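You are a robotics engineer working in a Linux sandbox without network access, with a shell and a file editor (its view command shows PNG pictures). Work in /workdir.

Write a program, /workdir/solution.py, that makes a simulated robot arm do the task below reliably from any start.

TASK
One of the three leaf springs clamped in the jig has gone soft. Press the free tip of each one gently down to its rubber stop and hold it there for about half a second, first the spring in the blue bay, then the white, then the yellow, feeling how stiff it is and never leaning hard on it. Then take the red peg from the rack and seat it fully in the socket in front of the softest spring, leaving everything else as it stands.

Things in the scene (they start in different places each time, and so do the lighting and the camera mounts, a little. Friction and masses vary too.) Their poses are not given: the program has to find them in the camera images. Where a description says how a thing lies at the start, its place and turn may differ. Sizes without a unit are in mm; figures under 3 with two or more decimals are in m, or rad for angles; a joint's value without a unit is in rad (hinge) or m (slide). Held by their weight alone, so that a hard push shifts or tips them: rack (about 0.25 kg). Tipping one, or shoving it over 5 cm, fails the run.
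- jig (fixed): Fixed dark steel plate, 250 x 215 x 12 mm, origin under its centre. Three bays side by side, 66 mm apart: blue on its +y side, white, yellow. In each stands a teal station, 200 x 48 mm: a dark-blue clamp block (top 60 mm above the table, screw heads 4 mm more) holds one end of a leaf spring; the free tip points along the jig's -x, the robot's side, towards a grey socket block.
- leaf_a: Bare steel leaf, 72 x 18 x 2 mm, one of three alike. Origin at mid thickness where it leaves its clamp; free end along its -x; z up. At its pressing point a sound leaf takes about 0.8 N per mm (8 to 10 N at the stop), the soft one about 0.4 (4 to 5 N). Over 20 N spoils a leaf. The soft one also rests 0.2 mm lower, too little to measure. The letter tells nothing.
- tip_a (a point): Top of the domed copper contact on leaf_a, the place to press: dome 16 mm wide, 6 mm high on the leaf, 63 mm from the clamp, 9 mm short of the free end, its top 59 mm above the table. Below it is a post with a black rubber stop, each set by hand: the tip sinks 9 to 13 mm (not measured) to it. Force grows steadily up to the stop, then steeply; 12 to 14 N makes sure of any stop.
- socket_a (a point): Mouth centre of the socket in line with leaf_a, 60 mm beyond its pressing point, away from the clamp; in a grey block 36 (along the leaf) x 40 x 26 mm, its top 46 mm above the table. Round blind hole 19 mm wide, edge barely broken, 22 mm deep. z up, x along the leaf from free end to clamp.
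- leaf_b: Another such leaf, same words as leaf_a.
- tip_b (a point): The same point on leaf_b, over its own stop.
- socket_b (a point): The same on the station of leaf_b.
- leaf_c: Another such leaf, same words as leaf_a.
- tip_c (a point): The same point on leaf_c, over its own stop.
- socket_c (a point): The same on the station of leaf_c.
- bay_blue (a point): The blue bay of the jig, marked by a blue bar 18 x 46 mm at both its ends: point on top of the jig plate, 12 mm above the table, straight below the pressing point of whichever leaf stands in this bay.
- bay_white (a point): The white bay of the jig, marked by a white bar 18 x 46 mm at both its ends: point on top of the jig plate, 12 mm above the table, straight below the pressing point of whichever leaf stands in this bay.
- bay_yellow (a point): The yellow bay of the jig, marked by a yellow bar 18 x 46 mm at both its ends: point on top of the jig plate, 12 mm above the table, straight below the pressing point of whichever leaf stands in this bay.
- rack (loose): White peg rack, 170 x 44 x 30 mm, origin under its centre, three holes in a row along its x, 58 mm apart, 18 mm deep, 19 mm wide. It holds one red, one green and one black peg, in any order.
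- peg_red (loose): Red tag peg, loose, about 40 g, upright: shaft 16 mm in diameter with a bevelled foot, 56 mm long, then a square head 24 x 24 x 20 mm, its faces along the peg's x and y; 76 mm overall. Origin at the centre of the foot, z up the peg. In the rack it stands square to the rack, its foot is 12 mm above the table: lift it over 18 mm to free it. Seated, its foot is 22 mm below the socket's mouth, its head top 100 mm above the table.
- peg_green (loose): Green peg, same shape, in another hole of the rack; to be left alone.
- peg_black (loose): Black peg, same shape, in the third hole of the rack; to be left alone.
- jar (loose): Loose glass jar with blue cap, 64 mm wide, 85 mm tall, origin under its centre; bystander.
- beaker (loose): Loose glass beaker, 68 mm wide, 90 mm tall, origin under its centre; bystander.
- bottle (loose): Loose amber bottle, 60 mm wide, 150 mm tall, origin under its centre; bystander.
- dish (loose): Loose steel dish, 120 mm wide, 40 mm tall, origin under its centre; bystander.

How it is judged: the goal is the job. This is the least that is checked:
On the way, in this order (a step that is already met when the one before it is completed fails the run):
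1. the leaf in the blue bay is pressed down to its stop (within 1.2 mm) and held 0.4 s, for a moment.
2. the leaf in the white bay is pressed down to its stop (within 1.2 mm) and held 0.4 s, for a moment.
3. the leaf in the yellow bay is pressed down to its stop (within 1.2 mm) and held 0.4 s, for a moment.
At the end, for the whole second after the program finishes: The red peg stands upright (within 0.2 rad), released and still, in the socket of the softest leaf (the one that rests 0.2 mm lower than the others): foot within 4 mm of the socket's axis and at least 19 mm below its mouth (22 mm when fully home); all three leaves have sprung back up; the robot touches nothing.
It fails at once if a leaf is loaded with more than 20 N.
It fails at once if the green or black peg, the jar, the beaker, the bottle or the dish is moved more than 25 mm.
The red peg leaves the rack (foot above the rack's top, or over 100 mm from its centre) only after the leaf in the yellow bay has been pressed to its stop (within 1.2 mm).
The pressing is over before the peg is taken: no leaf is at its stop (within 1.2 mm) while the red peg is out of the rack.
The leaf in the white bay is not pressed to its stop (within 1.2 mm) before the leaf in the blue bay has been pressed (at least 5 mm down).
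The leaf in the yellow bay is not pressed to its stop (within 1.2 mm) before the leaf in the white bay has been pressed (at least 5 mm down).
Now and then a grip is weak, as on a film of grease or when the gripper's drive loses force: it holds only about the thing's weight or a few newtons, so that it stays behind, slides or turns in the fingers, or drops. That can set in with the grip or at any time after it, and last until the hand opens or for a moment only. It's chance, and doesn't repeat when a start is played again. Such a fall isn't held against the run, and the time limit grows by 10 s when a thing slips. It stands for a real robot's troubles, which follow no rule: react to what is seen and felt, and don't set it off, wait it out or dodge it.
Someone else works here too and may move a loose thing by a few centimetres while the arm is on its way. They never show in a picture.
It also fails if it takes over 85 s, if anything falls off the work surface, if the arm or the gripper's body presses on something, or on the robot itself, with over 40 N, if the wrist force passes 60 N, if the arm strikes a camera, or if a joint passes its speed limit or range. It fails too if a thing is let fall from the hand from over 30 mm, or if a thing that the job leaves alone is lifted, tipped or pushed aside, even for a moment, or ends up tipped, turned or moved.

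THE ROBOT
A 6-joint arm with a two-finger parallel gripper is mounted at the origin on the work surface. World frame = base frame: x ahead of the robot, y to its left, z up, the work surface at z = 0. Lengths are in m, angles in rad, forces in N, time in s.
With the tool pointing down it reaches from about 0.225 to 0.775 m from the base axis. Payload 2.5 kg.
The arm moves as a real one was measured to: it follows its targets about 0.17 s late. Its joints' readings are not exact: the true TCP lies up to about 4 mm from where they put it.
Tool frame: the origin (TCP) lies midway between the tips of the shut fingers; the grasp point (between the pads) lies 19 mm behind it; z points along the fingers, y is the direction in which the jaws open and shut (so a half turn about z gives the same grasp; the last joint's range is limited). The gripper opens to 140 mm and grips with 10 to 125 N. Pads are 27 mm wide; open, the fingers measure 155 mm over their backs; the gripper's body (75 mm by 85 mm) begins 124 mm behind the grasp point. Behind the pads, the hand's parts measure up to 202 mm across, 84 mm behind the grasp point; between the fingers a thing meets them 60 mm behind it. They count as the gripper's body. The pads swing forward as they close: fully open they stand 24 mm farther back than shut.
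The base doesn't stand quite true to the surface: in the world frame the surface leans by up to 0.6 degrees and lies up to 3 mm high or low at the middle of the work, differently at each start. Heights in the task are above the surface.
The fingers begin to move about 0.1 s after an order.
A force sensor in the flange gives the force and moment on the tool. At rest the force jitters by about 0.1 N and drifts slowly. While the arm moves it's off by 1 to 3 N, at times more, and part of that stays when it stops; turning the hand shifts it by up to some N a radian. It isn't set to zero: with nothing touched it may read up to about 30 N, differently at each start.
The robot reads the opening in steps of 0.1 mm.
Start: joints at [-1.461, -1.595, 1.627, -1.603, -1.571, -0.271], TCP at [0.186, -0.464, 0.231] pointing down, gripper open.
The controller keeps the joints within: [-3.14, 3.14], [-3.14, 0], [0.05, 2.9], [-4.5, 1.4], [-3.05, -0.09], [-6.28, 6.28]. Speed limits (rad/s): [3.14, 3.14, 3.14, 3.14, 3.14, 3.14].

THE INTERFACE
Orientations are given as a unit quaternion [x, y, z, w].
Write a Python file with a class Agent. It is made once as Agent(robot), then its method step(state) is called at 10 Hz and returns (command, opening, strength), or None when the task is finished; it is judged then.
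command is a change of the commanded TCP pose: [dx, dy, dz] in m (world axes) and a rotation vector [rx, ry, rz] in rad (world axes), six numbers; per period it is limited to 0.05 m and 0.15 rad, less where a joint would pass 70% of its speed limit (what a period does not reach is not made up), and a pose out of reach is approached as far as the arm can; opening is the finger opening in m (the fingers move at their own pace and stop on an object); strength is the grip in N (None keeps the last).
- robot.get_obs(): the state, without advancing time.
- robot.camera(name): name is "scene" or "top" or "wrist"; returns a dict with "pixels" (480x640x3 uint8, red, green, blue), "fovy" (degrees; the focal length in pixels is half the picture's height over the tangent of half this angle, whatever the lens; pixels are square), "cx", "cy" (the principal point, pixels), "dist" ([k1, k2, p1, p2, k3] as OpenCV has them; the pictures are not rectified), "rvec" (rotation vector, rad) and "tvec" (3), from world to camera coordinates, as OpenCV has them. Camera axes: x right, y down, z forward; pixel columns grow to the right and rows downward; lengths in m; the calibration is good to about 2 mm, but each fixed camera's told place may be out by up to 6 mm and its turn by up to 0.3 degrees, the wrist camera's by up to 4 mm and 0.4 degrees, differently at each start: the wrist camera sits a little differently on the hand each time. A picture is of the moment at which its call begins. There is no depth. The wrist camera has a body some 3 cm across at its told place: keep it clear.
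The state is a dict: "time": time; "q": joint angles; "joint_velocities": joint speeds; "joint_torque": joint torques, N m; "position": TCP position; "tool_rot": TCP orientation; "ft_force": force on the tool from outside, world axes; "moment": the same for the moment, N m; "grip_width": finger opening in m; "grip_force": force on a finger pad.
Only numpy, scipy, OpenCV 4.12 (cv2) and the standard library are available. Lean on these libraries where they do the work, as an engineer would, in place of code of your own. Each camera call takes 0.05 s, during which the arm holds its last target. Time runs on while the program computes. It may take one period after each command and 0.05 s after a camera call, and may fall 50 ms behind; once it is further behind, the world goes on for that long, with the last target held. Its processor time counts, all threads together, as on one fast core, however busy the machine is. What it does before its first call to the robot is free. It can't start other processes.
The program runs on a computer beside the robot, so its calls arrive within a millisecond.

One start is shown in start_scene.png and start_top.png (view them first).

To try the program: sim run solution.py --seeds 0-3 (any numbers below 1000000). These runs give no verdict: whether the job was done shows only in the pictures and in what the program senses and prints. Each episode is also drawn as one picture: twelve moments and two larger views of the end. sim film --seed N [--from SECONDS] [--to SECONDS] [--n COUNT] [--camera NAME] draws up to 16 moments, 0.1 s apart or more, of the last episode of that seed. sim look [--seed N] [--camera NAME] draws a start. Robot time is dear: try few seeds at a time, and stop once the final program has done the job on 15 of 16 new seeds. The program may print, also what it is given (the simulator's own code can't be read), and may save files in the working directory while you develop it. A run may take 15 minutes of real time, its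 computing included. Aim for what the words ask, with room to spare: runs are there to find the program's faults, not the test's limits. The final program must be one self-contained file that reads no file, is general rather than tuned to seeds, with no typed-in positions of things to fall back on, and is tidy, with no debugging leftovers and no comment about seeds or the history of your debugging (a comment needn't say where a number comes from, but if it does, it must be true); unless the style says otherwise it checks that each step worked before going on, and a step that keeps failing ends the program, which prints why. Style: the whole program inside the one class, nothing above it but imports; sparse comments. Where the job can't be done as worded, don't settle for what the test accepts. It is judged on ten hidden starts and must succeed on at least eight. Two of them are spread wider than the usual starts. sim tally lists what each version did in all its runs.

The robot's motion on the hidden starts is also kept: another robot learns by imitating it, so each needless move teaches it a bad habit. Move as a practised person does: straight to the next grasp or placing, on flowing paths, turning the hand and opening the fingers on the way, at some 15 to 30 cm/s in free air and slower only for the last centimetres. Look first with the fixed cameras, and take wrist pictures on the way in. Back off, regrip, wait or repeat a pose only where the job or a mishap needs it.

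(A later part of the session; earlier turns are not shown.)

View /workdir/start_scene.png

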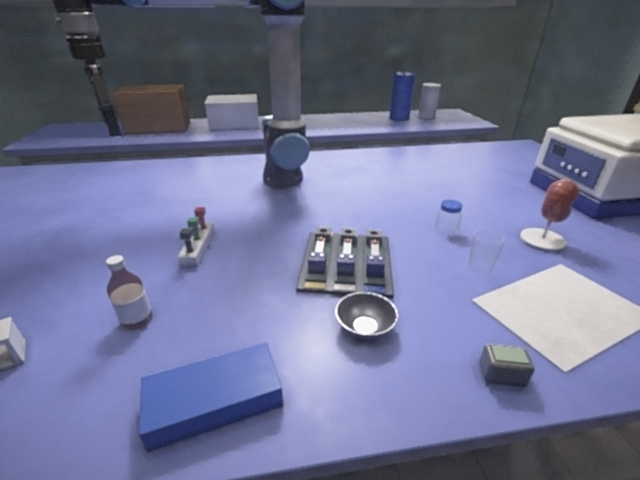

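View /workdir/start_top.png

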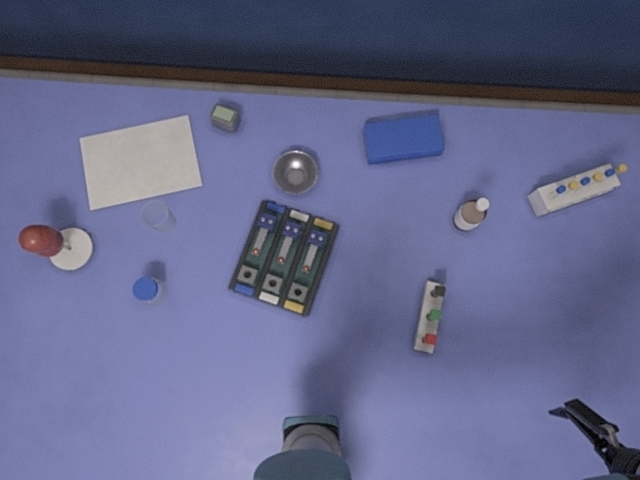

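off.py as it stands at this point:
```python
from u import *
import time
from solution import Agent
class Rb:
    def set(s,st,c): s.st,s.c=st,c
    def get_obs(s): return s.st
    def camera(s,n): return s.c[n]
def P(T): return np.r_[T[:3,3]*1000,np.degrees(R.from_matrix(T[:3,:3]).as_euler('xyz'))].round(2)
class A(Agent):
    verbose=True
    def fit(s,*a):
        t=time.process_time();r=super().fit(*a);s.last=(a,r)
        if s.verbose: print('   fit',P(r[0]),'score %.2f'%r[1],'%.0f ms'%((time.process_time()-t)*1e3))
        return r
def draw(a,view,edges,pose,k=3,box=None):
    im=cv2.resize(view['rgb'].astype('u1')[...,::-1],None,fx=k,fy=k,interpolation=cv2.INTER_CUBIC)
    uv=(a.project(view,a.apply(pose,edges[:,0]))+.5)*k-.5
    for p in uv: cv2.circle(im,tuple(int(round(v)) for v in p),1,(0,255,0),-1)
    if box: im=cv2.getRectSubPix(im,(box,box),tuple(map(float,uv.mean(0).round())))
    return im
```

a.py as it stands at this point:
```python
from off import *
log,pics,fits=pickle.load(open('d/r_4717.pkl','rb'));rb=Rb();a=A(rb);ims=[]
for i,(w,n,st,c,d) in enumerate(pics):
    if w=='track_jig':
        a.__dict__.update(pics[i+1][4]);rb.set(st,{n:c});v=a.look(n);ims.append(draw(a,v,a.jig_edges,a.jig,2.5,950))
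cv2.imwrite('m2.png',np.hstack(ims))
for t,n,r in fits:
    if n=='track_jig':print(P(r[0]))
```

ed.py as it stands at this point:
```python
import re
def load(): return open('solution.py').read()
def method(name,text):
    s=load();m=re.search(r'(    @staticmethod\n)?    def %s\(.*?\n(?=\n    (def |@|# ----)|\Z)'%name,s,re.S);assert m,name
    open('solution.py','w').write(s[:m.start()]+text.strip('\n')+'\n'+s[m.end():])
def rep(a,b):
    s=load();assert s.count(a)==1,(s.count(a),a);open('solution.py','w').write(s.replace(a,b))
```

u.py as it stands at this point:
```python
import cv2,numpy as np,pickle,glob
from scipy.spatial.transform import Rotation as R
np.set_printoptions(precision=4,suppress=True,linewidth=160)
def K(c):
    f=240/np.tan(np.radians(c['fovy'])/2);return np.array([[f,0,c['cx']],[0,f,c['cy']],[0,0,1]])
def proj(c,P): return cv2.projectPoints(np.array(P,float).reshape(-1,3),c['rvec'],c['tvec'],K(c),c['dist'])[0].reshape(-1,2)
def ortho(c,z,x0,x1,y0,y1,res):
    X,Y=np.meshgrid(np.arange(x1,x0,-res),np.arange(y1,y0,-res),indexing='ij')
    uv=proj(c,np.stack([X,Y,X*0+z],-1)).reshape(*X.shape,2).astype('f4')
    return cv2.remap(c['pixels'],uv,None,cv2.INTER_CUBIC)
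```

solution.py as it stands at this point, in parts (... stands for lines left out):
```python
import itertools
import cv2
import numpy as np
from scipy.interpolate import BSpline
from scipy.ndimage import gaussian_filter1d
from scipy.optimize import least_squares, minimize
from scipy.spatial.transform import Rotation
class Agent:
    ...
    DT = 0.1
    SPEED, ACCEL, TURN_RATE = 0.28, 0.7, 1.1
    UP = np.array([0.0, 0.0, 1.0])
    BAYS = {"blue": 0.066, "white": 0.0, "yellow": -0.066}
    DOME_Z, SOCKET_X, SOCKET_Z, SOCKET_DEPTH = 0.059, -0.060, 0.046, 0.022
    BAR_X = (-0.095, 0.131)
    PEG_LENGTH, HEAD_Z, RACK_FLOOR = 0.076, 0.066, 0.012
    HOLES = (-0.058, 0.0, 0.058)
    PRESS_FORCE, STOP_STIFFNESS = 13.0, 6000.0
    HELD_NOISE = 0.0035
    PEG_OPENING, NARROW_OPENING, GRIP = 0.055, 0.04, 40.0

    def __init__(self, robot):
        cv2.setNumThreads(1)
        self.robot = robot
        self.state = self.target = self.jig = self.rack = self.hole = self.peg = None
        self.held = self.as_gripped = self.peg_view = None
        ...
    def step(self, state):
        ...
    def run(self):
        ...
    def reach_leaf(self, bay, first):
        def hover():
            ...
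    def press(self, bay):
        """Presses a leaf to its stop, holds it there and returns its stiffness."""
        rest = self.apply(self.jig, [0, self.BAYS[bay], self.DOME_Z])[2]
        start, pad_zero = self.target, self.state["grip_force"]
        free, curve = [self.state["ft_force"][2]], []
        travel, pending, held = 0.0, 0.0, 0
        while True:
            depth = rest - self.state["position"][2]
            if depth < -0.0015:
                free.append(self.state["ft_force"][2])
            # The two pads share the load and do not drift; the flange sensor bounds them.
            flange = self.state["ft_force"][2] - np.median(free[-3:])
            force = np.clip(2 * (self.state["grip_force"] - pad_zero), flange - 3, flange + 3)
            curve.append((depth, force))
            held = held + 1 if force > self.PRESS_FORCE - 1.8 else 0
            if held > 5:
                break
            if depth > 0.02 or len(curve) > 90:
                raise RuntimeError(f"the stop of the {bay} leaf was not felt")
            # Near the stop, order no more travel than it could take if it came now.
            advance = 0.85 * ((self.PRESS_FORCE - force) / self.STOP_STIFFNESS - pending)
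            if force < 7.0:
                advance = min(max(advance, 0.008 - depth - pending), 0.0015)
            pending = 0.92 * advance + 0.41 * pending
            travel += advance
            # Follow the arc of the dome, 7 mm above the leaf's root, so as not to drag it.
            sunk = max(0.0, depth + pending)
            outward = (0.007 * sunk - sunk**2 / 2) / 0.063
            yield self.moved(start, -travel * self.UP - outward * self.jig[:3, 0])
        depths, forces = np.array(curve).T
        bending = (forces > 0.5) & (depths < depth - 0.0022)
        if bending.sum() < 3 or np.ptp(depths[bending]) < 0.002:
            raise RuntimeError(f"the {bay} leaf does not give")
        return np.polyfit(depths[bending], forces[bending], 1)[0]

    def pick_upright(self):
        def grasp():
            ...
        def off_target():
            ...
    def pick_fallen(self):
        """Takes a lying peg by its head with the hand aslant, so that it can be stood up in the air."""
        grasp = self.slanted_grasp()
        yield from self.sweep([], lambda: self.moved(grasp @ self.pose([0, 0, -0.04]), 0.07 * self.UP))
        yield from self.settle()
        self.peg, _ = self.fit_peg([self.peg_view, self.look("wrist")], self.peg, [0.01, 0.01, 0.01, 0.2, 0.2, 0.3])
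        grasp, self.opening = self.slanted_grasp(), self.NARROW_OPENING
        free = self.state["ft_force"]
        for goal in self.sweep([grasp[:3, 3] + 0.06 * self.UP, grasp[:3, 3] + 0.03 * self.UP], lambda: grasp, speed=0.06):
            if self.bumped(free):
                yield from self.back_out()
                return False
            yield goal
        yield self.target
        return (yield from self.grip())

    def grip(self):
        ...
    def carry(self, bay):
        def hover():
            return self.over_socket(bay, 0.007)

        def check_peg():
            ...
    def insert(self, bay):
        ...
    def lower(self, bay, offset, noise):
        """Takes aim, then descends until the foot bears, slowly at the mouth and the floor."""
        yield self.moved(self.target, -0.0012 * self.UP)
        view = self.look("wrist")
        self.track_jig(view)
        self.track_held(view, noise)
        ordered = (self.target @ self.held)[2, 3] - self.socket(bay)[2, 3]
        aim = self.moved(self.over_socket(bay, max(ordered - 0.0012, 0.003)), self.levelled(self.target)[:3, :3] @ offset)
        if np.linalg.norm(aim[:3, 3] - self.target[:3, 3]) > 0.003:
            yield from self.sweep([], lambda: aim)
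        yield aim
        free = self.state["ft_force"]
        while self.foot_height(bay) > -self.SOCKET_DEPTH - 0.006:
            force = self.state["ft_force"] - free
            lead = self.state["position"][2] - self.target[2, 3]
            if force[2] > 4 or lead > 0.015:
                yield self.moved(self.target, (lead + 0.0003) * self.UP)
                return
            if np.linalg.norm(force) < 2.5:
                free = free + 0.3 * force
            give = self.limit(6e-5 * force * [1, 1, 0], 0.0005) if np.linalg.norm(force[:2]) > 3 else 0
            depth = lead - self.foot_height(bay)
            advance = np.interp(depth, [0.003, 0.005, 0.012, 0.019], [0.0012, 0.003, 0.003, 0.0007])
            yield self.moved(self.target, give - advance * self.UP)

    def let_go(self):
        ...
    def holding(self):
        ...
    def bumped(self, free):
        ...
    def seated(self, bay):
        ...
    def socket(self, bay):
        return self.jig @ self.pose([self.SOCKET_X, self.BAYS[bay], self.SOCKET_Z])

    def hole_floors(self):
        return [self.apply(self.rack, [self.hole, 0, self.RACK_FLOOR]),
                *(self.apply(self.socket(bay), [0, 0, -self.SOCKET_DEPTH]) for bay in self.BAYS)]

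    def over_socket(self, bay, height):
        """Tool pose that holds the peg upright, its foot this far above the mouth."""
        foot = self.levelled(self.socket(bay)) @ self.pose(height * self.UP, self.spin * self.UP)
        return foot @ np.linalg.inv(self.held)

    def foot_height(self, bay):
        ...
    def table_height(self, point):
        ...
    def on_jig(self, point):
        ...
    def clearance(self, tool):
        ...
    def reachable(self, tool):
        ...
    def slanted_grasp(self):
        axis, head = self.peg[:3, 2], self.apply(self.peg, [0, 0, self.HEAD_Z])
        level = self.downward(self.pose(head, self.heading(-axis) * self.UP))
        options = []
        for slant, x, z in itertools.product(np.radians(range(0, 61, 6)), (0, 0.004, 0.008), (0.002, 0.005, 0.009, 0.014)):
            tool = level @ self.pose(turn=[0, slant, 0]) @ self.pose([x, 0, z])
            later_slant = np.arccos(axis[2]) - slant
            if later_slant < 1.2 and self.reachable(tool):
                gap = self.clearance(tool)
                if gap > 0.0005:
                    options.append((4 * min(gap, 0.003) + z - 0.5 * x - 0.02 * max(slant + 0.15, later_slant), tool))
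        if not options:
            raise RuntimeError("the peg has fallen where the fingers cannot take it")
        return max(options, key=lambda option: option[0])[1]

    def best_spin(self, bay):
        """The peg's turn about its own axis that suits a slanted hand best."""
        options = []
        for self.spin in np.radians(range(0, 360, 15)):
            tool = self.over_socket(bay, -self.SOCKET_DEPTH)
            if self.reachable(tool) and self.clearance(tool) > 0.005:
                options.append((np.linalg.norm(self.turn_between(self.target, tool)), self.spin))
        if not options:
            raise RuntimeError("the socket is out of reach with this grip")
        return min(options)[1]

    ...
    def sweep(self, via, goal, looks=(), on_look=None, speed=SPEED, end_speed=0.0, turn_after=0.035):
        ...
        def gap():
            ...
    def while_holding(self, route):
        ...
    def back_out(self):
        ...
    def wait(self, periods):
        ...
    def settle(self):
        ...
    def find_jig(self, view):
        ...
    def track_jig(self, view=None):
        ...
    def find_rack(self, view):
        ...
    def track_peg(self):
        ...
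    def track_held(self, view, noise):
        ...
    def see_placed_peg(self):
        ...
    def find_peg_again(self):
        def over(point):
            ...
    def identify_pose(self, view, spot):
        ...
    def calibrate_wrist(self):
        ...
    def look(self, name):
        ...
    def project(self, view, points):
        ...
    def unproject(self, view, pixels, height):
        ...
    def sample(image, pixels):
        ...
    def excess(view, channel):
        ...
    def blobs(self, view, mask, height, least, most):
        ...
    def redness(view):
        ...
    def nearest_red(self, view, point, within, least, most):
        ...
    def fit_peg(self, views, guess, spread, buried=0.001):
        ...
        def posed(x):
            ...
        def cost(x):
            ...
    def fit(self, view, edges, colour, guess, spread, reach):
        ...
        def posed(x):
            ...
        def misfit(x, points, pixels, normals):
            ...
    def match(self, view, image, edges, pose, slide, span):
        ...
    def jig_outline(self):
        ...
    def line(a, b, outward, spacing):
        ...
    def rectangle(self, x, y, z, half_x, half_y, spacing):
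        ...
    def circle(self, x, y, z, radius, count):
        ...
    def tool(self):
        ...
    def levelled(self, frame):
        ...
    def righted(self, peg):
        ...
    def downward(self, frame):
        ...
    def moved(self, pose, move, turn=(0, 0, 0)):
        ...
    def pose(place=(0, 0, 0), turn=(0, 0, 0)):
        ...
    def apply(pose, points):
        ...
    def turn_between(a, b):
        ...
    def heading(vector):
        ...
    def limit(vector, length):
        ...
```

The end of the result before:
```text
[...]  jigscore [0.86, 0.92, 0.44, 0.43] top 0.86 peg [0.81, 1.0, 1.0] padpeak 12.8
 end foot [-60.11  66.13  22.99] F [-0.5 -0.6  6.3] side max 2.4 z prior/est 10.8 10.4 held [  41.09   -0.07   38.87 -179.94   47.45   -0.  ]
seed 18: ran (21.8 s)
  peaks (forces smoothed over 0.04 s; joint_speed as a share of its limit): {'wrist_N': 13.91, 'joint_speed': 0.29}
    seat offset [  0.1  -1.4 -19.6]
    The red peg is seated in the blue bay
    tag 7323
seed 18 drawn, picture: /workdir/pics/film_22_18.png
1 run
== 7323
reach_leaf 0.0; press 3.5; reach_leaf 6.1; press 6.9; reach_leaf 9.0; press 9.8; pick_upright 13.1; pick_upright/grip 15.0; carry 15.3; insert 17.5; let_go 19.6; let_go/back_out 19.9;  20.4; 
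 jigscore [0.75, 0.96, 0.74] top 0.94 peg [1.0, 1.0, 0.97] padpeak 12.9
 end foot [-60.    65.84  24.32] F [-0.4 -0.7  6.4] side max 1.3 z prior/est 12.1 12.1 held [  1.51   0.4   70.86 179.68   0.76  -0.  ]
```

```bash
cd /workdir; cat > a.py <<'E'
from off import *
log,pics,fits=pickle.load(open('d/r_53554.pkl','rb'));rb=Rb();a=A(rb)
w,n,st,c,d=pics[-1];a.__dict__.update(d);rb.set(st,{n:c});v=a.look(n);a.target=a.tool()
sp=a.nearest_red(v,np.r_[a.target[:2,3],.03],.35,600e-6,6000e-6);a.identify_pose(v,sp);T=np.linalg.inv(a.jig)@a.peg
print(T[:3,3],T[:3,2],a.apply(T,[0,0,.066]))
cv2.imwrite('m.png',draw(a,v,np.concatenate([a.rectangle(0,0,.076,.012,.012,.003),a.circle(0,0,.001,.008,12)]),a.peg,3,800))
for n,st,T,o in log:
    if 10.2<st['time']<12.2: print(n,'%.2f'%st['time'],(st['position'][2]*1e3).round(2),st['ft_force'].round(1),round(2*st['grip_force'],1))
E
python3 a.py
```

View /workdir/m.png

```text
[-0.0135 -0.0061  0.0445] [-0.1072  0.9942 -0.011 ] [-0.0206  0.0595  0.0437]
press 10.30 66.08 [-3.9 -1.7  2.9] 0.0
press 10.40 61.41 [-3.5 -0.7  2.5] 0.0
press 10.50 58.5 [-2.9 -0.9  3. ] 0.0
press 10.60 56.51 [-2.6 -0.9  4.1] 0.6
press 10.70 54.89 [-3.6 -0.5  5.1] 2.1
press 10.80 53.38 [-5.4  0.7  6.3] 3.4
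press 10.90 51.91 [-6.   0.5  7.9] 4.6
press 11.00 50.48 [-6.2  0.9  9.2] 5.8
press 11.10 49.06 [-6.2  0.5 10.2] 6.9
press 11.20 47.66 [-5.8  0.7 11.6] 8.0
press 11.30 46.59 [-6.7 -0.2 14.6] 11.0
press 11.40 46.58 [-7.1  0.  14.5] 11.0
press 11.50 46.53 [-6.9  0.1 14.6] 11.5
press 11.60 46.47 [-7.1  0.1 15.4] 12.0
press 11.70 46.41 [-7.7  0.2 16.3] 12.4
press 11.80 46.38 [-7.2  0.5 16.1] 12.7
press 11.90 46.37 [-7.9  0.  16.7] 12.9
pick_upright 12.00 46.36 [-7.7  0.3 16.5] 12.9
pick_upright 12.10 46.6 [-6.6 -0.1 14. ] 10.7
```

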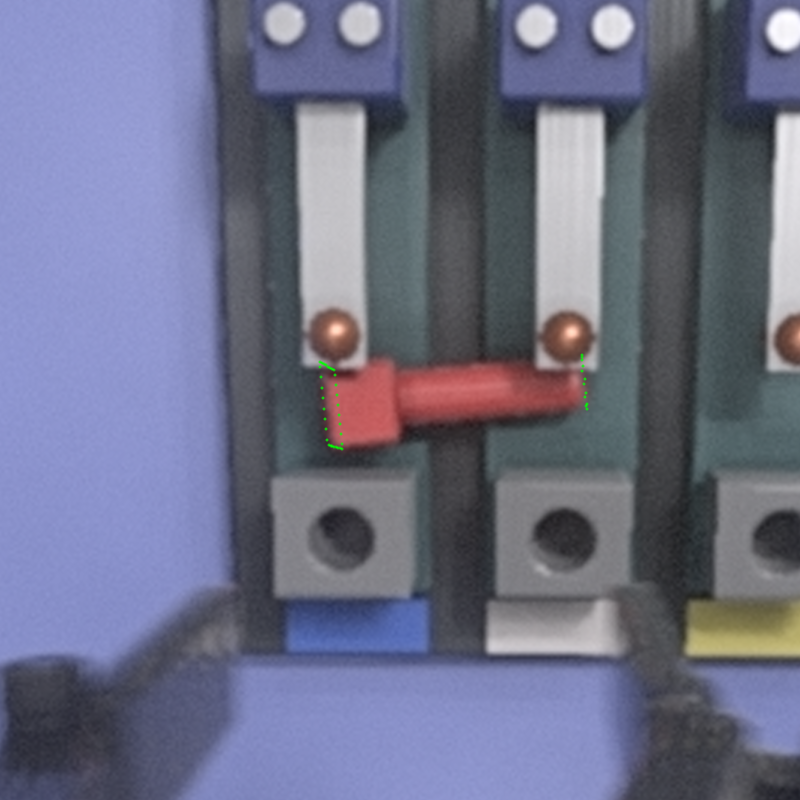

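```bash
cd /workdir; cat > e1.py <<'E'
from ed import *
rep("travel, pending, held = 0.0, 0.0, 0","travel, pending, touch, held = 0.0, 0.0, 0.0, 0")
rep('''            curve.append((depth, force))
''','''            curve.append((depth, force))
            if force < 0.3:
                touch = min(depth, 0.0)
''')
rep("0.008 - depth - pending","touch + 0.008 - depth - pending")
rep("if held > 5","if held > 4")
rep("= 0.055, 0.04, 40.0","= 0.052, 0.04, 40.0")
rep('''        for self.spin in np.radians(range(0, 360, 15)):
            tool = self.over_socket(bay, -self.SOCKET_DEPTH)''','''        for spin in np.radians(range(0, 360, 15)):
            tool = self.over_socket(bay, -self.SOCKET_DEPTH, spin)''')
rep("tool)), self.spin))","tool)), spin))")
rep("def over_socket(self, bay, height)","def over_socket(self, bay, height, spin)")
rep("self.UP, self.spin * self.UP","self.UP, spin * self.UP")
rep("self.over_socket(bay, 0.007)","self.over_socket(bay, 0.007, self.spin)")
rep('''        aim = self.moved(self.over_socket(bay, max(ordered - 0.0012, 0.003)), self.levelled(self.target)[:3, :3] @ offset)
''','''        aim = self.over_socket(bay, max(ordered - 0.0012, 0.003), self.spin)
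        aim = self.moved(aim, self.levelled(aim)[:3, :3] @ offset)
''')
rep('''        for goal in self.sweep([grasp[:3, 3] + 0.06 * self.UP, grasp[:3, 3] + 0.03 * self.UP], lambda: grasp, speed=0.06):''','''        via = [grasp[:3, 3] + height * self.UP for height in (0.06, 0.03)]
        for goal in self.sweep(via, lambda: grasp, speed=0.06):''')
rep('''        options = []
        for slant, x, z in itertools.product(np.radians(range(0, 61, 6)),''','''        slants, options = np.radians(range(0, 61, 6)), []
        for slant, x, z in itertools.product(slants,''')
E
python3 e1.py; sed -n 1,300p solution.py; awk 'length>120' solution.py; sim run solution.py --seeds 100-103
```

```text
import itertools

import cv2
import numpy as np
from scipy.interpolate import BSpline
from scipy.ndimage import gaussian_filter1d
from scipy.optimize import least_squares, minimize
from scipy.spatial.transform import Rotation


class Agent:
    """Feels three leaf springs, then seats the red peg in front of the softest.

    Poses are 4x4 matrices. The jig's frame lies on the table under the white
    bay's dome. The job is a generator that yields one tool pose per period.
    """

    DT = 0.1
    SPEED, ACCEL, TURN_RATE = 0.28, 0.7, 1.1
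    UP = np.array([0.0, 0.0, 1.0])
    BAYS = {"blue": 0.066, "white": 0.0, "yellow": -0.066}
    DOME_Z, SOCKET_X, SOCKET_Z, SOCKET_DEPTH = 0.059, -0.060, 0.046, 0.022
    BAR_X = (-0.095, 0.131)
    PEG_LENGTH, HEAD_Z, RACK_FLOOR = 0.076, 0.066, 0.012
    HOLES = (-0.058, 0.0, 0.058)
    PRESS_FORCE, STOP_STIFFNESS = 13.0, 6000.0
    HELD_NOISE = 0.0035
    PEG_OPENING, NARROW_OPENING, GRIP = 0.052, 0.04, 40.0

    def __init__(self, robot):
        cv2.setNumThreads(1)
        self.robot = robot
        self.state = self.target = self.jig = self.rack = self.hole = self.peg = None
        self.held = self.as_gripped = self.peg_view = None
        self.opening, self.spin = 0.14, 0.0
        self.wrist_fix = np.eye(4)
        self.jig_edges = self.jig_outline()
        self.job = self.run()

    def step(self, state):
        self.state = state
        if self.target is None:
            self.target = self.tool()
        try:
            goal = next(self.job)
        except StopIteration:
            return None
        except RuntimeError as reason:
            print(f"Giving up: {reason}")
            return None
        move = self.limit(goal[:3, 3] - self.target[:3, 3], 0.04)
        turn = self.limit(self.turn_between(self.target, goal), 0.13)
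        self.target = self.moved(self.target, move, turn)
        return np.r_[move, turn], self.opening, self.GRIP

    # ---- the job ----

    def run(self):
        top = self.look("top")
        self.find_jig(top)
        self.find_rack(top)
        self.calibrate_wrist()
        self.opening = 0.0
        stiffness = {}
        for bay in self.BAYS:
            yield from self.reach_leaf(bay, first=not stiffness)
            stiffness[bay] = yield from self.press(bay)
            print(f"{bay} leaf: {stiffness[bay] / 1000:.2f} N/mm")
        soft, second, _ = sorted(stiffness, key=stiffness.get)
        if stiffness[soft] > 0.85 * stiffness[second]:
            raise RuntimeError("no leaf feels clearly softer than the others")
        self.peg[2, 3] = self.table_height(self.peg[:3, 3]) + self.RACK_FLOOR
        for _ in range(5):
            pick = self.pick_upright() if self.peg[2, 2] > 0.95 else self.pick_fallen()
            if not (yield from pick):
                trouble = "the peg was not gripped"
            elif not ((yield from self.carry(soft)) and (yield from self.insert(soft))):
                trouble = "the peg slipped out of the fingers"
            else:
                yield from self.let_go()
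                if self.see_placed_peg() and self.seated(soft):
                    break
                trouble = "the peg is not seen in its socket"
            print(f"Looking again: {trouble}")
            yield from self.find_peg_again()
            if self.seated(soft):
                break
        else:
            raise RuntimeError(f"after five tries {trouble}")
        print(f"The red peg is seated in the {soft} bay")

    def reach_leaf(self, bay, first):
        def hover():
            return self.downward(self.jig @ self.pose([0, self.BAYS[bay], self.DOME_Z + 0.005]))

        end = hover()[:3, 3]
        if first:
            via, looks = [end + 0.1 * self.UP, end + 0.04 * self.UP], [0.1, 0.002]
        else:
            height = end[2] + 0.016
            via, looks = [[*self.target[:2, 3], height], [*end[:2], height]], []
        if not (yield from self.sweep(via, hover, looks, self.track_jig, end_speed=0.015)):
            raise RuntimeError("the wrist camera does not find the jig")

    def press(self, bay):
        """Presses a leaf to its stop, holds it there and returns its stiffness."""
        rest = self.apply(self.jig, [0, self.BAYS[bay], self.DOME_Z])[2]
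        start, pad_zero = self.target, self.state["grip_force"]
        free, curve = [self.state["ft_force"][2]], []
        travel, pending, touch, held = 0.0, 0.0, 0.0, 0
        while True:
            depth = rest - self.state["position"][2]
            if depth < -0.0015:
                free.append(self.state["ft_force"][2])
            # The two pads share the load and do not drift; the flange sensor bounds them.
            flange = self.state["ft_force"][2] - np.median(free[-3:])
            force = np.clip(2 * (self.state["grip_force"] - pad_zero), flange - 3, flange + 3)
            curve.append((depth, force))
            if force < 0.3:
                touch = min(depth, 0.0)
            held = held + 1 if force > self.PRESS_FORCE - 1.8 else 0
            if held > 4:
                break
            if depth > 0.02 or len(curve) > 90:
                raise RuntimeError(f"the stop of the {bay} leaf was not felt")
            # Near the stop, order no more travel than it could take if it came now.
            advance = 0.85 * ((self.PRESS_FORCE - force) / self.STOP_STIFFNESS - pending)
            if force < 7.0:
                advance = min(max(advance, touch + 0.008 - depth - pending), 0.0015)
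            pending = 0.92 * advance + 0.41 * pending
            travel += advance
            # Follow the arc of the dome, 7 mm above the leaf's root, so as not to drag it.
            sunk = max(0.0, depth + pending)
            outward = (0.007 * sunk - sunk**2 / 2) / 0.063
            yield self.moved(start, -travel * self.UP - outward * self.jig[:3, 0])
        depths, forces = np.array(curve).T
        bending = (forces > 0.5) & (depths < depth - 0.0022)
        if bending.sum() < 3 or np.ptp(depths[bending]) < 0.002:
            raise RuntimeError(f"the {bay} leaf does not give")
        return np.polyfit(depths[bending], forces[bending], 1)[0]

    def pick_upright(self):
        def grasp():
            # A peg that fell back may lean: close on its hole's line, so that the pads right it.
            offset = min(self.apply(np.linalg.inv(self.peg), self.hole_floors()), key=np.linalg.norm)
            across = offset[1] if self.held is not None and np.linalg.norm(offset) < 0.015 else 0.0
            return self.downward(self.peg @ self.pose([0, across, self.HEAD_Z - 0.021]))

        def off_target():
            return np.linalg.norm(grasp()[:3, 3] - self.target[:3, 3])

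        start, end = self.target[:3, 3], grasp()[:3, 3]
        a, b = np.r_[start[:2], end[2] + 0.09], end + 0.09 * self.UP
        via = [a] * int(start[2] < a[2] - 0.03) + [b + self.limit((a - b) / 2, 0.11), b, end + 0.01 * self.UP]
        free = None
        for goal in self.sweep(via, grasp, [0.16, 0.045], self.track_peg):
            if self.state["position"][2] > end[2] + 0.05:
                free, self.opening = self.state["ft_force"], self.PEG_OPENING
            if free is not None and self.bumped(free):
                break
            yield goal
        else:
            yield self.target
            self.track_peg()
            if off_target() < 0.012:
                if off_target() > 0.003:
                    yield from self.sweep([], grasp)
                return (yield from self.grip())
        yield from self.back_out()
        return False

    def pick_fallen(self):
        """Takes a lying peg by its head with the hand aslant, so that it can be stood up in the air."""
        grasp = self.slanted_grasp()
        yield from self.sweep([], lambda: self.moved(grasp @ self.pose([0, 0, -0.04]), 0.07 * self.UP))
        yield from self.settle()
        self.peg, _ = self.fit_peg([self.peg_view, self.look("wrist")], self.peg, [0.01, 0.01, 0.01, 0.2, 0.2, 0.3])
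        grasp, self.opening = self.slanted_grasp(), self.NARROW_OPENING
        free = self.state["ft_force"]
        via = [grasp[:3, 3] + height * self.UP for height in (0.06, 0.03)]
        for goal in self.sweep(via, lambda: grasp, speed=0.06):
            if self.bumped(free):
                yield from self.back_out()
                return False
            yield goal
        yield self.target
        return (yield from self.grip())

    def grip(self):
        for _ in range(3):
            wide, self.opening = self.opening, 0.0
            for _ in range(8):
                yield self.target
                if self.holding() and self.state["grip_force"] > 0.5 * self.GRIP:
                    # The pads centre the head and square it up.
                    head = np.linalg.inv(self.tool()) @ self.peg @ self.pose([0, 0, self.HEAD_Z])
                    pitch = np.arctan2(-head[0, 2], -head[2, 2])
                    head = self.pose(head[:3, 3] * [1, 0, 1], [0, pitch, 0])
                    self.held = self.as_gripped = head @ self.pose([0, 0, self.HEAD_Z], [np.pi, 0, 0])
                    return True
            missed, self.opening = not self.holding(), wide
            yield from self.wait(4)
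            if missed:
                break
        yield from self.back_out()
        return False

    def carry(self, bay):
        def hover():
            return self.over_socket(bay, 0.007, self.spin)

        def check_peg():
            self.track_held(self.look("wrist"), self.HELD_NOISE)
            return self.holding()

        aslant = self.held[2, 2] > -0.95
        self.spin = self.best_spin(bay) if aslant else 0.0
        start, end = self.target[:3, 3], hover()[:3, 3]
        height = end[2] + 0.048
        a, b = np.r_[start[:2], height], np.r_[end[:2], height]
        via = [start + 0.01 * self.UP, a, a + self.limit((b - a) / 2, 0.07), b]
        route = self.sweep(via, hover, [0.05], check_peg, end_speed=0.015, turn_after=0.1 if aslant else 0.035)
        return (yield from self.while_holding(route))

    def insert(self, bay):
        """Lowers the peg home; if it meets the rim, looks again and then searches around."""
        ring = [0.003 * np.array([np.cos(a), np.sin(a), 0]) for a in np.radians([0, 180, 60, 240, 120, 300])]
        for misses, offset in enumerate([np.zeros(3), np.zeros(3), *ring, 2 * ring[0], 2 * ring[1]]):
            if not (yield from self.while_holding(self.lower(bay, offset, 0.0 if misses else self.HELD_NOISE))):
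                return False
            if self.foot_height(bay) < -0.6 * self.SOCKET_DEPTH:
                return True
            print("The peg met the socket's rim")
            above = self.moved(self.target, (0.007 - min(self.foot_height(bay), 0)) * self.UP)
            yield from self.sweep([], lambda: above)
            yield from self.wait(2)
        raise RuntimeError("the peg does not go into the socket")

    def lower(self, bay, offset, noise):
        """Takes aim, then descends until the foot bears, slowly at the mouth and the floor."""
        yield self.moved(self.target, -0.0012 * self.UP)
        view = self.look("wrist")
        self.track_jig(view)
        self.track_held(view, noise)
        ordered = (self.target @ self.held)[2, 3] - self.socket(bay)[2, 3]
        aim = self.over_socket(bay, max(ordered - 0.0012, 0.003), self.spin)
        aim = self.moved(aim, self.levelled(aim)[:3, :3] @ offset)
        if np.linalg.norm(aim[:3, 3] - self.target[:3, 3]) > 0.003:
            yield from self.sweep([], lambda: aim)
        yield aim
        free = self.state["ft_force"]
        while self.foot_height(bay) > -self.SOCKET_DEPTH - 0.006:
            force = self.state["ft_force"] - free
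            lead = self.state["position"][2] - self.target[2, 3]
            if force[2] > 4 or lead > 0.015:
                yield self.moved(self.target, (lead + 0.0003) * self.UP)
                return
            if np.linalg.norm(force) < 2.5:
                free = free + 0.3 * force
            give = self.limit(6e-5 * force * [1, 1, 0], 0.0005) if np.linalg.norm(force[:2]) > 3 else 0
            depth = lead - self.foot_height(bay)
            advance = np.interp(depth, [0.003, 0.005, 0.012, 0.019], [0.0012, 0.003, 0.003, 0.0007])
            yield self.moved(self.target, give - advance * self.UP)

    def let_go(self):
        self.peg = self.levelled(self.tool() @ self.held)
        self.opening = self.PEG_OPENING
        for _ in range(15):
            yield self.target
            if self.state["grip_width"] > 0.04:
                break
        else:
            raise RuntimeError("the fingers do not open")
        yield from self.back_out()

    # ---- checks and planning ----

    def holding(self):
        return 0.013 < self.state["grip_width"] < 0.036

    def bumped(self, free):
        return np.linalg.norm(self.state["ft_force"] - free) > 9 or self.state["grip_force"] > 2

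    def seated(self, bay):
        x, y, z = self.apply(np.linalg.inv(self.socket(bay)), self.peg[:3, 3])
        return self.peg[2, 2] > 0.95 and np.hypot(x, y) < 0.012 and z < -0.5 * self.SOCKET_DEPTH

    def socket(self, bay):
        return self.jig @ self.pose([self.SOCKET_X, self.BAYS[bay], self.SOCKET_Z])

    def hole_floors(self):
        return [self.apply(self.rack, [self.hole, 0, self.RACK_FLOOR]),
                *(self.apply(self.socket(bay), [0, 0, -self.SOCKET_DEPTH]) for bay in self.BAYS)]

    def over_socket(self, bay, height, spin):
        """Tool pose that holds the peg upright, its foot this far above the mouth."""
        foot = self.levelled(self.socket(bay)) @ self.pose(height * self.UP, spin * self.UP)
        return foot @ np.linalg.inv(self.held)

    def foot_height(self, bay):
seed 100: ran (24.2 s)
  peaks (forces smoothed over 0.04 s; joint_speed as a share of its limit): {'wrist_N': 13.97, 'joint_speed': 0.34}
  printed:
    blue leaf: 0.38 N/mm
    white leaf: 0.76 N/mm
    yellow leaf: 0.81 N/mm
    The red peg is seated in the blue bay
seed 101: ran (23.4 s)
  peaks (forces smoothed over 0.04 s; joint_speed as a share of its limit): {'wrist_N': 13.84, 'joint_speed': 0.24}
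  printed:
    blue leaf: 0.81 N/mm
    white leaf: 0.38 N/mm
    yellow leaf: 0.76 N/mm
    The red peg is seated in the white bay
seed 102: ran (23.3 s)
  peaks (forces smoothed over 0.04 s; joint_speed as a share of its limit): {'wrist_N': 13.92, 'joint_speed': 0.25}
  printed:
    blue leaf: 0.81 N/mm
    white leaf: 0.76 N/mm
    yellow leaf: 0.38 N/mm
    The red peg is seated in the yellow bay
seed 103: ran (22.6 s)
  peaks (forces smoothed over 0.04 s; joint_speed as a share of its limit): {'wrist_N': 16.81, 'joint_speed': 0.24}
  printed:
    blue leaf: 0.76 N/mm
    white leaf: 0.39 N/mm
    yellow leaf: 0.82 N/mm
    The red peg is seated in the white bay
seed 100 drawn, picture: /workdir/pics/film_26_100.png
seed 101 drawn, picture: /workdir/pics/film_26_101.png
seed 102 drawn, picture: /workdir/pics/film_26_102.png
seed 103 drawn, picture: /workdir/pics/film_26_103.png
4 run
```

```bash
cd /workdir; sim run solution.py --seeds 104-109 | grep -v 'printed\|drawn'
```

```text
seed 104: ran (23.7 s)
  peaks (forces smoothed over 0.04 s; joint_speed as a share of its limit): {'wrist_N': 14.02, 'joint_speed': 0.22}
    blue leaf: 0.81 N/mm
    white leaf: 0.76 N/mm
    yellow leaf: 0.38 N/mm
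    The red peg is seated in the yellow bay
seed 105: ran (22.6 s)
  peaks (forces smoothed over 0.04 s; joint_speed as a share of its limit): {'wrist_N': 13.96, 'joint_speed': 0.24}
    blue leaf: 0.38 N/mm
    white leaf: 0.81 N/mm
    yellow leaf: 0.76 N/mm
    The red peg is seated in the blue bay
seed 106: ran (22.6 s)
  peaks (forces smoothed over 0.04 s; joint_speed as a share of its limit): {'wrist_N': 13.78, 'joint_speed': 0.2}
    blue leaf: 0.81 N/mm
    white leaf: 0.77 N/mm
    yellow leaf: 0.39 N/mm
    The red peg is seated in the yellow bay
seed 107: ran (24.0 s)
  peaks (forces smoothed over 0.04 s; joint_speed as a share of its limit): {'wrist_N': 14.02, 'joint_speed': 0.22}
    blue leaf: 0.76 N/mm
    white leaf: 0.38 N/mm
    yellow leaf: 0.81 N/mm
    The red peg is seated in the white bay
seed 108: ran (23.9 s)
  peaks (forces smoothed over 0.04 s; joint_speed as a share of its limit): {'wrist_N': 13.8, 'joint_speed': 0.22}
    blue leaf: 0.76 N/mm
    white leaf: 0.38 N/mm
    yellow leaf: 0.81 N/mm
    The red peg is seated in the white bay
seed 109: ran (23.7 s)
  peaks (forces smoothed over 0.04 s; joint_speed as a share of its limit): {'wrist_N': 14.7, 'joint_speed': 0.21}
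    blue leaf: 0.76 N/mm
    white leaf: 0.38 N/mm
    yellow leaf: 0.81 N/mm
    The red peg is seated in the white bay
6 run
```

```bash
cd /workdir; sim run solution.py --seeds 110-115 | grep -v 'printed\|drawn'; sim tally; cat > a.py <<'E'
import cv2,glob,numpy as np
ims=[]
for s in range(100,116):
    im=cv2.imread(glob.glob(f'pics/film_*_{s}.png')[0])[675:]
    im=np.hstack([im[60:360,110:470],im[130:430,180:480]]).copy();cv2.putText(im,str(s),(5,22),0,.7,(0,255,255),2);ims.append(im)
ims+=[ims[0]*0]*2
cv2.imwrite('m.png',np.vstack([np.hstack(ims[i:i+3]) for i in range(0,18,3)]))
E
python3 a.py
```

View /workdir/m.png

```text
seed 110: ran (22.66 s, 0.06 s of it while the program computed)
  peaks (forces smoothed over 0.04 s; joint_speed as a share of its limit): {'wrist_N': 18.55, 'joint_speed': 0.23}
    blue leaf: 0.82 N/mm
    white leaf: 0.76 N/mm
    yellow leaf: 0.38 N/mm
    The red peg is seated in the yellow bay
seed 111: ran (21.9 s)
  peaks (forces smoothed over 0.04 s; joint_speed as a share of its limit): {'wrist_N': 18.88, 'joint_speed': 0.36}
    blue leaf: 0.81 N/mm
    white leaf: 0.38 N/mm
    yellow leaf: 0.76 N/mm
    The red peg is seated in the white bay
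seed 112: ran (24.0 s)
  peaks (forces smoothed over 0.04 s; joint_speed as a share of its limit): {'wrist_N': 13.81, 'joint_speed': 0.26}
    blue leaf: 0.80 N/mm
    white leaf: 0.76 N/mm
    yellow leaf: 0.38 N/mm
    The red peg is seated in the yellow bay
seed 113: ran (22.3 s)
  peaks (forces smoothed over 0.04 s; joint_speed as a share of its limit): {'wrist_N': 14.04, 'joint_speed': 0.2}
    blue leaf: 0.38 N/mm
    white leaf: 0.82 N/mm
    yellow leaf: 0.77 N/mm
    The red peg is seated in the blue bay
seed 114: ran (22.9 s)
  peaks (forces smoothed over 0.04 s; joint_speed as a share of its limit): {'wrist_N': 18.06, 'joint_speed': 0.21}
    blue leaf: 0.38 N/mm
    white leaf: 0.77 N/mm
    yellow leaf: 0.82 N/mm
    The red peg is seated in the blue bay
seed 115: ran (22.7 s)
  peaks (forces smoothed over 0.04 s; joint_speed as a share of its limit): {'wrist_N': 14.05, 'joint_speed': 0.22}
    blue leaf: 0.81 N/mm
    white leaf: 0.38 N/mm
    yellow leaf: 0.77 N/mm
    The red peg is seated in the white bay
6 run
version 1, grab.py: 2 runs, on seeds 0-1; peak wrist force 0 N, highest fall 0 mm, largest shift of a thing to be left alone 0 mm
version 2, ex.py: 1 runs, on seeds 1; peak wrist force 25 N, highest fall 0 mm, largest shift of a thing to be left alone 0 mm
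version 3, dev.py: 3 runs, on seeds 1-3; peak wrist force 30 N, highest fall 0 mm, largest shift of a thing to be left alone 0 mm
version 4, dev.py: 5 runs, on seeds 4-8; peak wrist force 16 N, highest fall 0 mm, largest shift of a thing to be left alone 0 mm
version 5, dev.py: 4 runs, on seeds 8-11; peak wrist force 17 N, highest fall 0 mm, largest shift of a thing to be left alone 0 mm
version 6, dev_stay.py: 1 runs, on seeds 12; peak wrist force 14 N, highest fall 1 mm, largest shift of a thing to be left alone 0 mm
version 7, dev_table.py: 2 runs, on seeds 13-14; peak wrist force 27 N, highest fall 75 mm, largest shift of a thing to be left alone 0 mm
version 8, dev_jig.py: 3 runs, on seeds 15-17; peak wrist force 17 N, highest fall 62 mm, largest shift of a thing to be left alone 0 mm
version 9, dev_slide.py: 1 runs, on seeds 18; peak wrist force 14 N, highest fall 0 mm, largest shift of a thing to be left alone 0 mm
version 10, solution.py as it stands: 16 runs, on seeds 100-115; peak wrist force 19 N, highest fall 0 mm, largest shift of a thing to be left alone 0 mm
```

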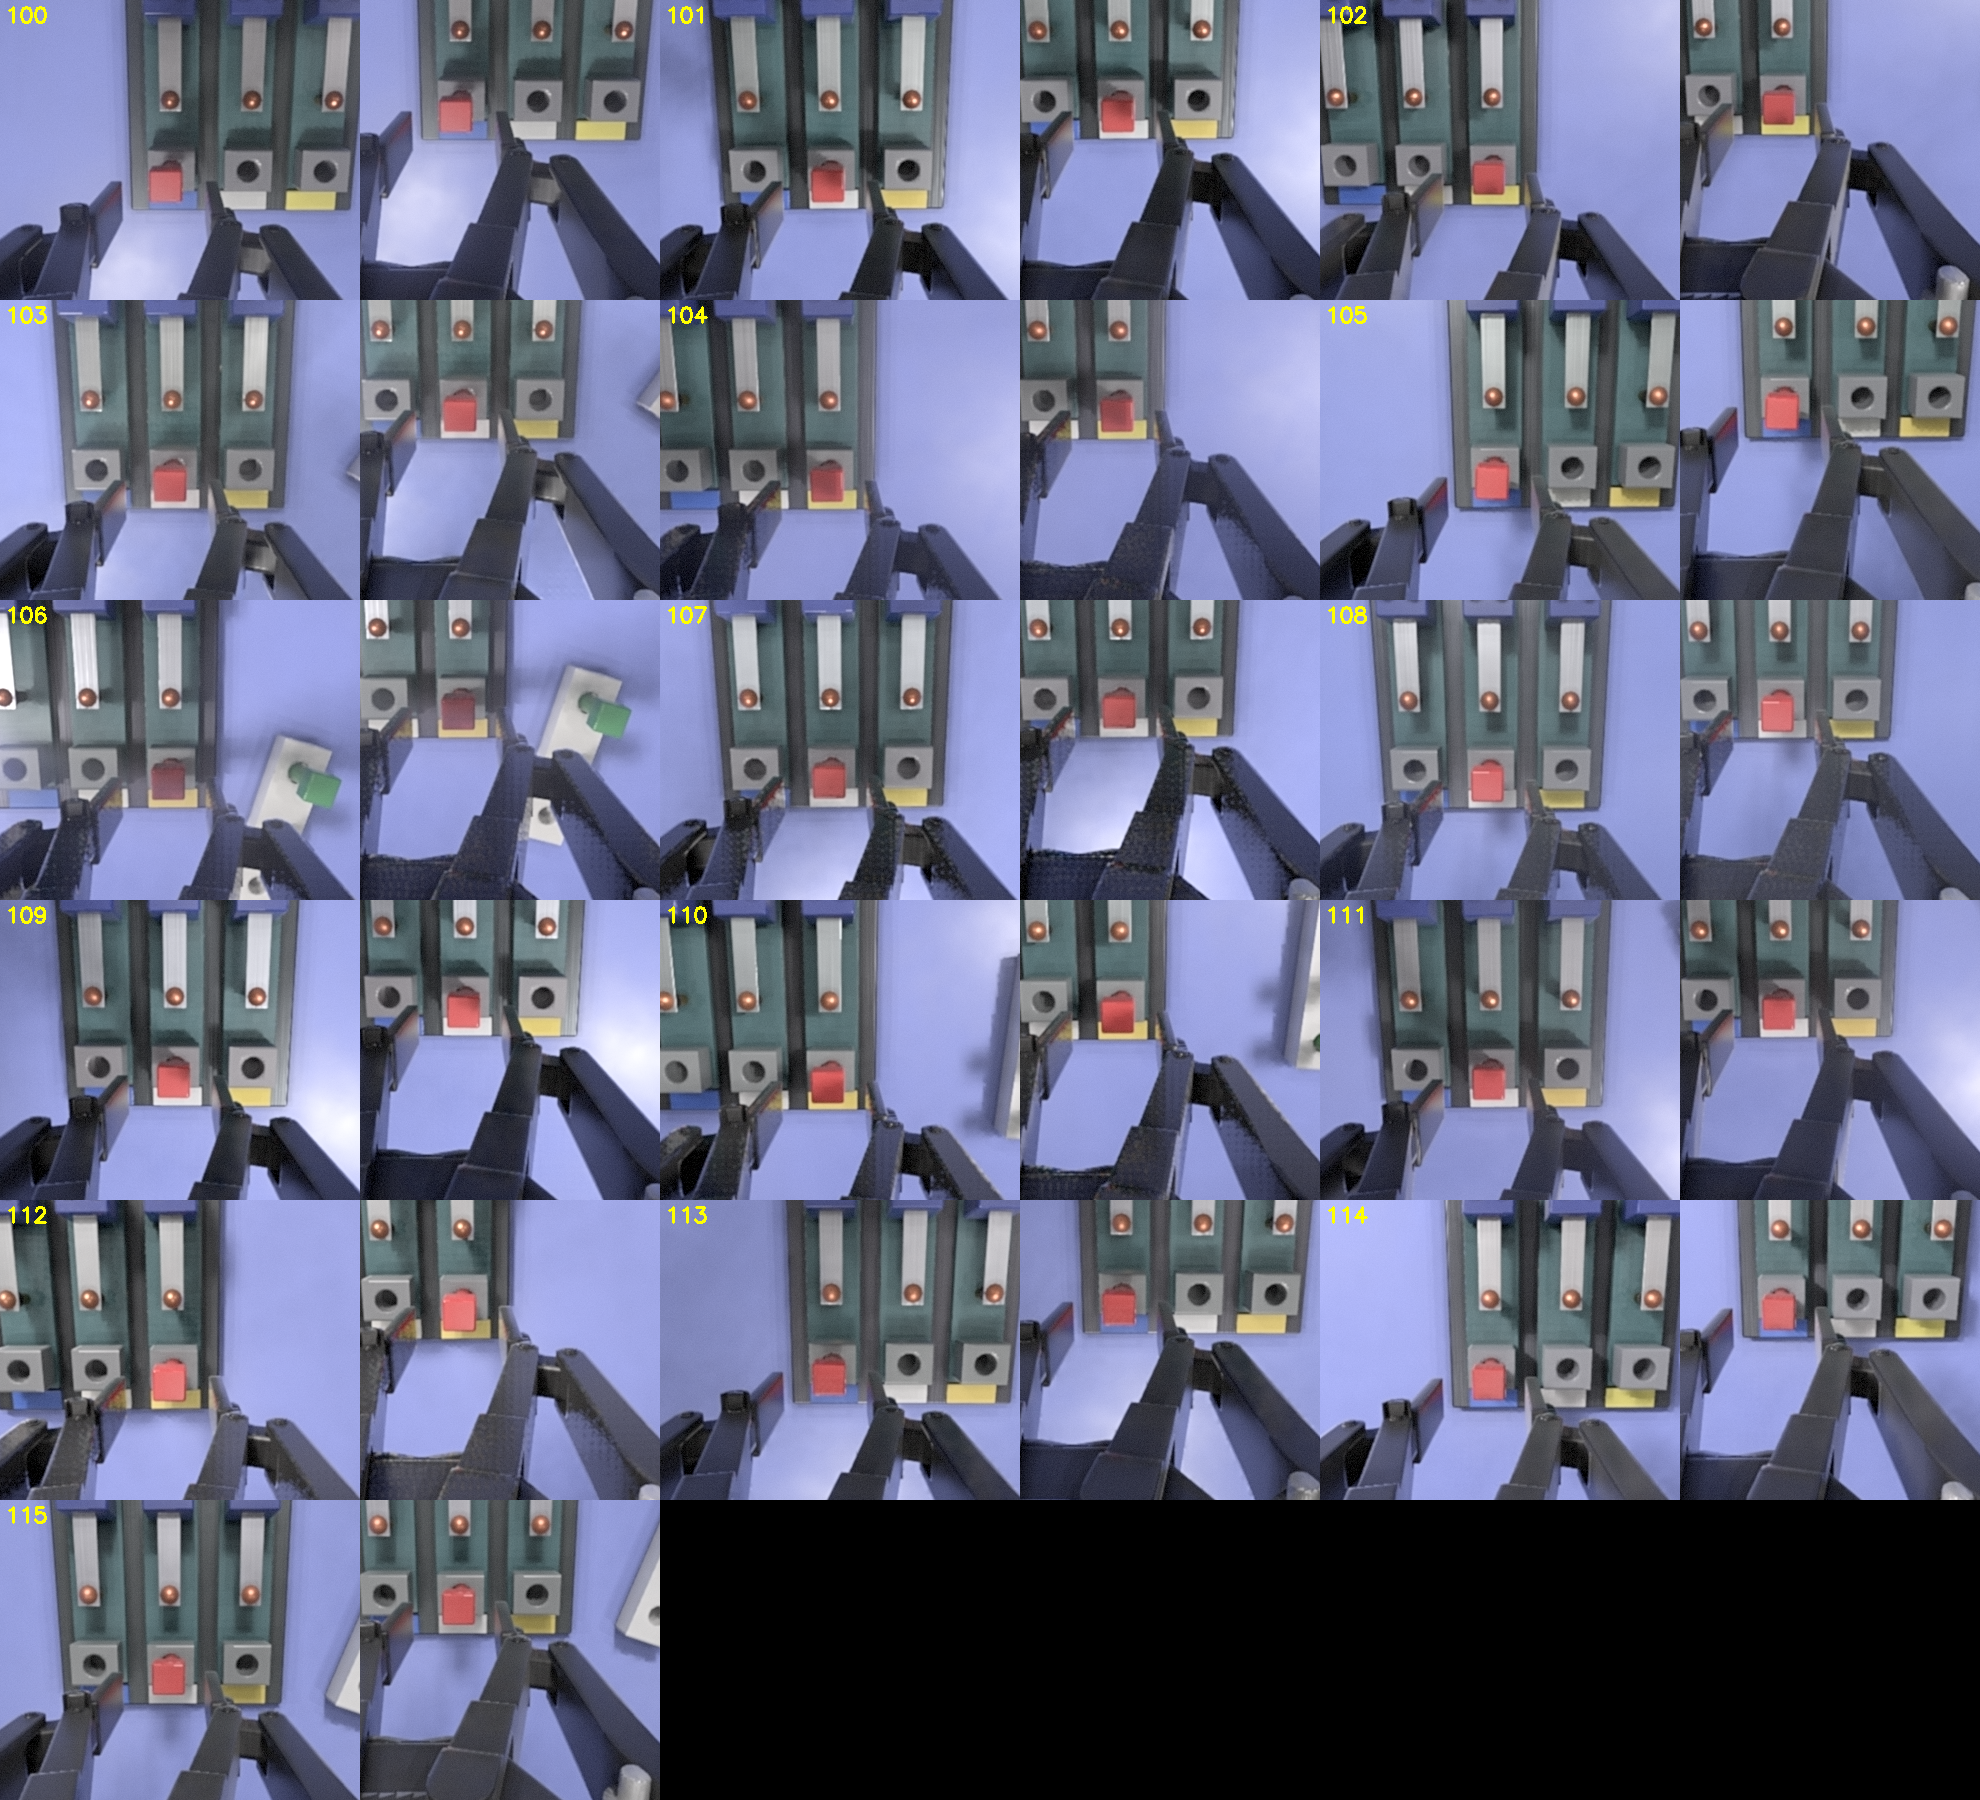

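```bash
cd /workdir; cat > a.py <<'E'
from u import *
import itertools
pk=[];ins=[]
for f in glob.glob('d/r_*'):
    log,_,_=pickle.load(open(f,'rb'))
    for n,g in itertools.groupby(log,lambda l:'seat' if l[0].startswith(('insert','let_go')) else l[0]):
        F=np.array([l[1]['ft_force'] for l in g]);m=np.linalg.norm(F-np.median(F[:4],0),axis=1).max()
        if n=='press': pk.append(m)
        if n=='seat': ins.append(m)
print(len(pk),min(pk),max(pk));print(np.sort(ins).round(1))
E
python3 a.py; grep -n "#\|open(\|seed" solution.py; grep -n "^[a-zA-Z]" solution.py; wc -l solution.py; mkdir -p scratch; mv a.py dev*.py e1.py ed.py ex.py grab.py off.py s[hm]*.py t_*.py tamper.py u.py wr.py z.py *.sh m.png m2.png out.txt L d scratch/; ls
```

```text
54 12.747524645428363 15.198736293671178
[ 2.1  8.8  9.  10.3 12.2 12.5 13.1 13.6 13.7 16.6 17.6 17.8 22.4 22.5 24.1 27.8 30.6]
56:    # ---- the job ----
115:            # The two pads share the load and do not drift; the flange sensor bounds them.
126:            # Near the stop, order no more travel than it could take if it came now.
132:            # Follow the arc of the dome, 7 mm above the leaf's root, so as not to drag it.
144:            # A peg that fell back may lean: close on its hole's line, so that the pads right it.
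195:                    # The pads centre the head and square it up.
276:    # ---- checks and planning ----
316:        # Each box stands on the table: frame, centre x and y, half sizes, height.
358:    # ---- motion ----
431:    # ---- finding things ----
459:        # The fingers hide a wedge of the picture below their tips.
591:    # ---- pictures ----
657:                # The pads hide the peg and mirror it, so they count neither way.
727:    # ---- outlines: rows of (point, point along the edge, point outside it) ----
763:    # ---- poses ----
1:import itertools
3:import cv2
4:import numpy as np
5:from scipy.interpolate import BSpline
6:from scipy.ndimage import gaussian_filter1d
7:from scipy.optimize import least_squares, minimize
8:from scipy.spatial.transform import Rotation
11:class Agent:
804 solution.py
pics
scratch
solution.py
start_scene.png
start_top.png
```

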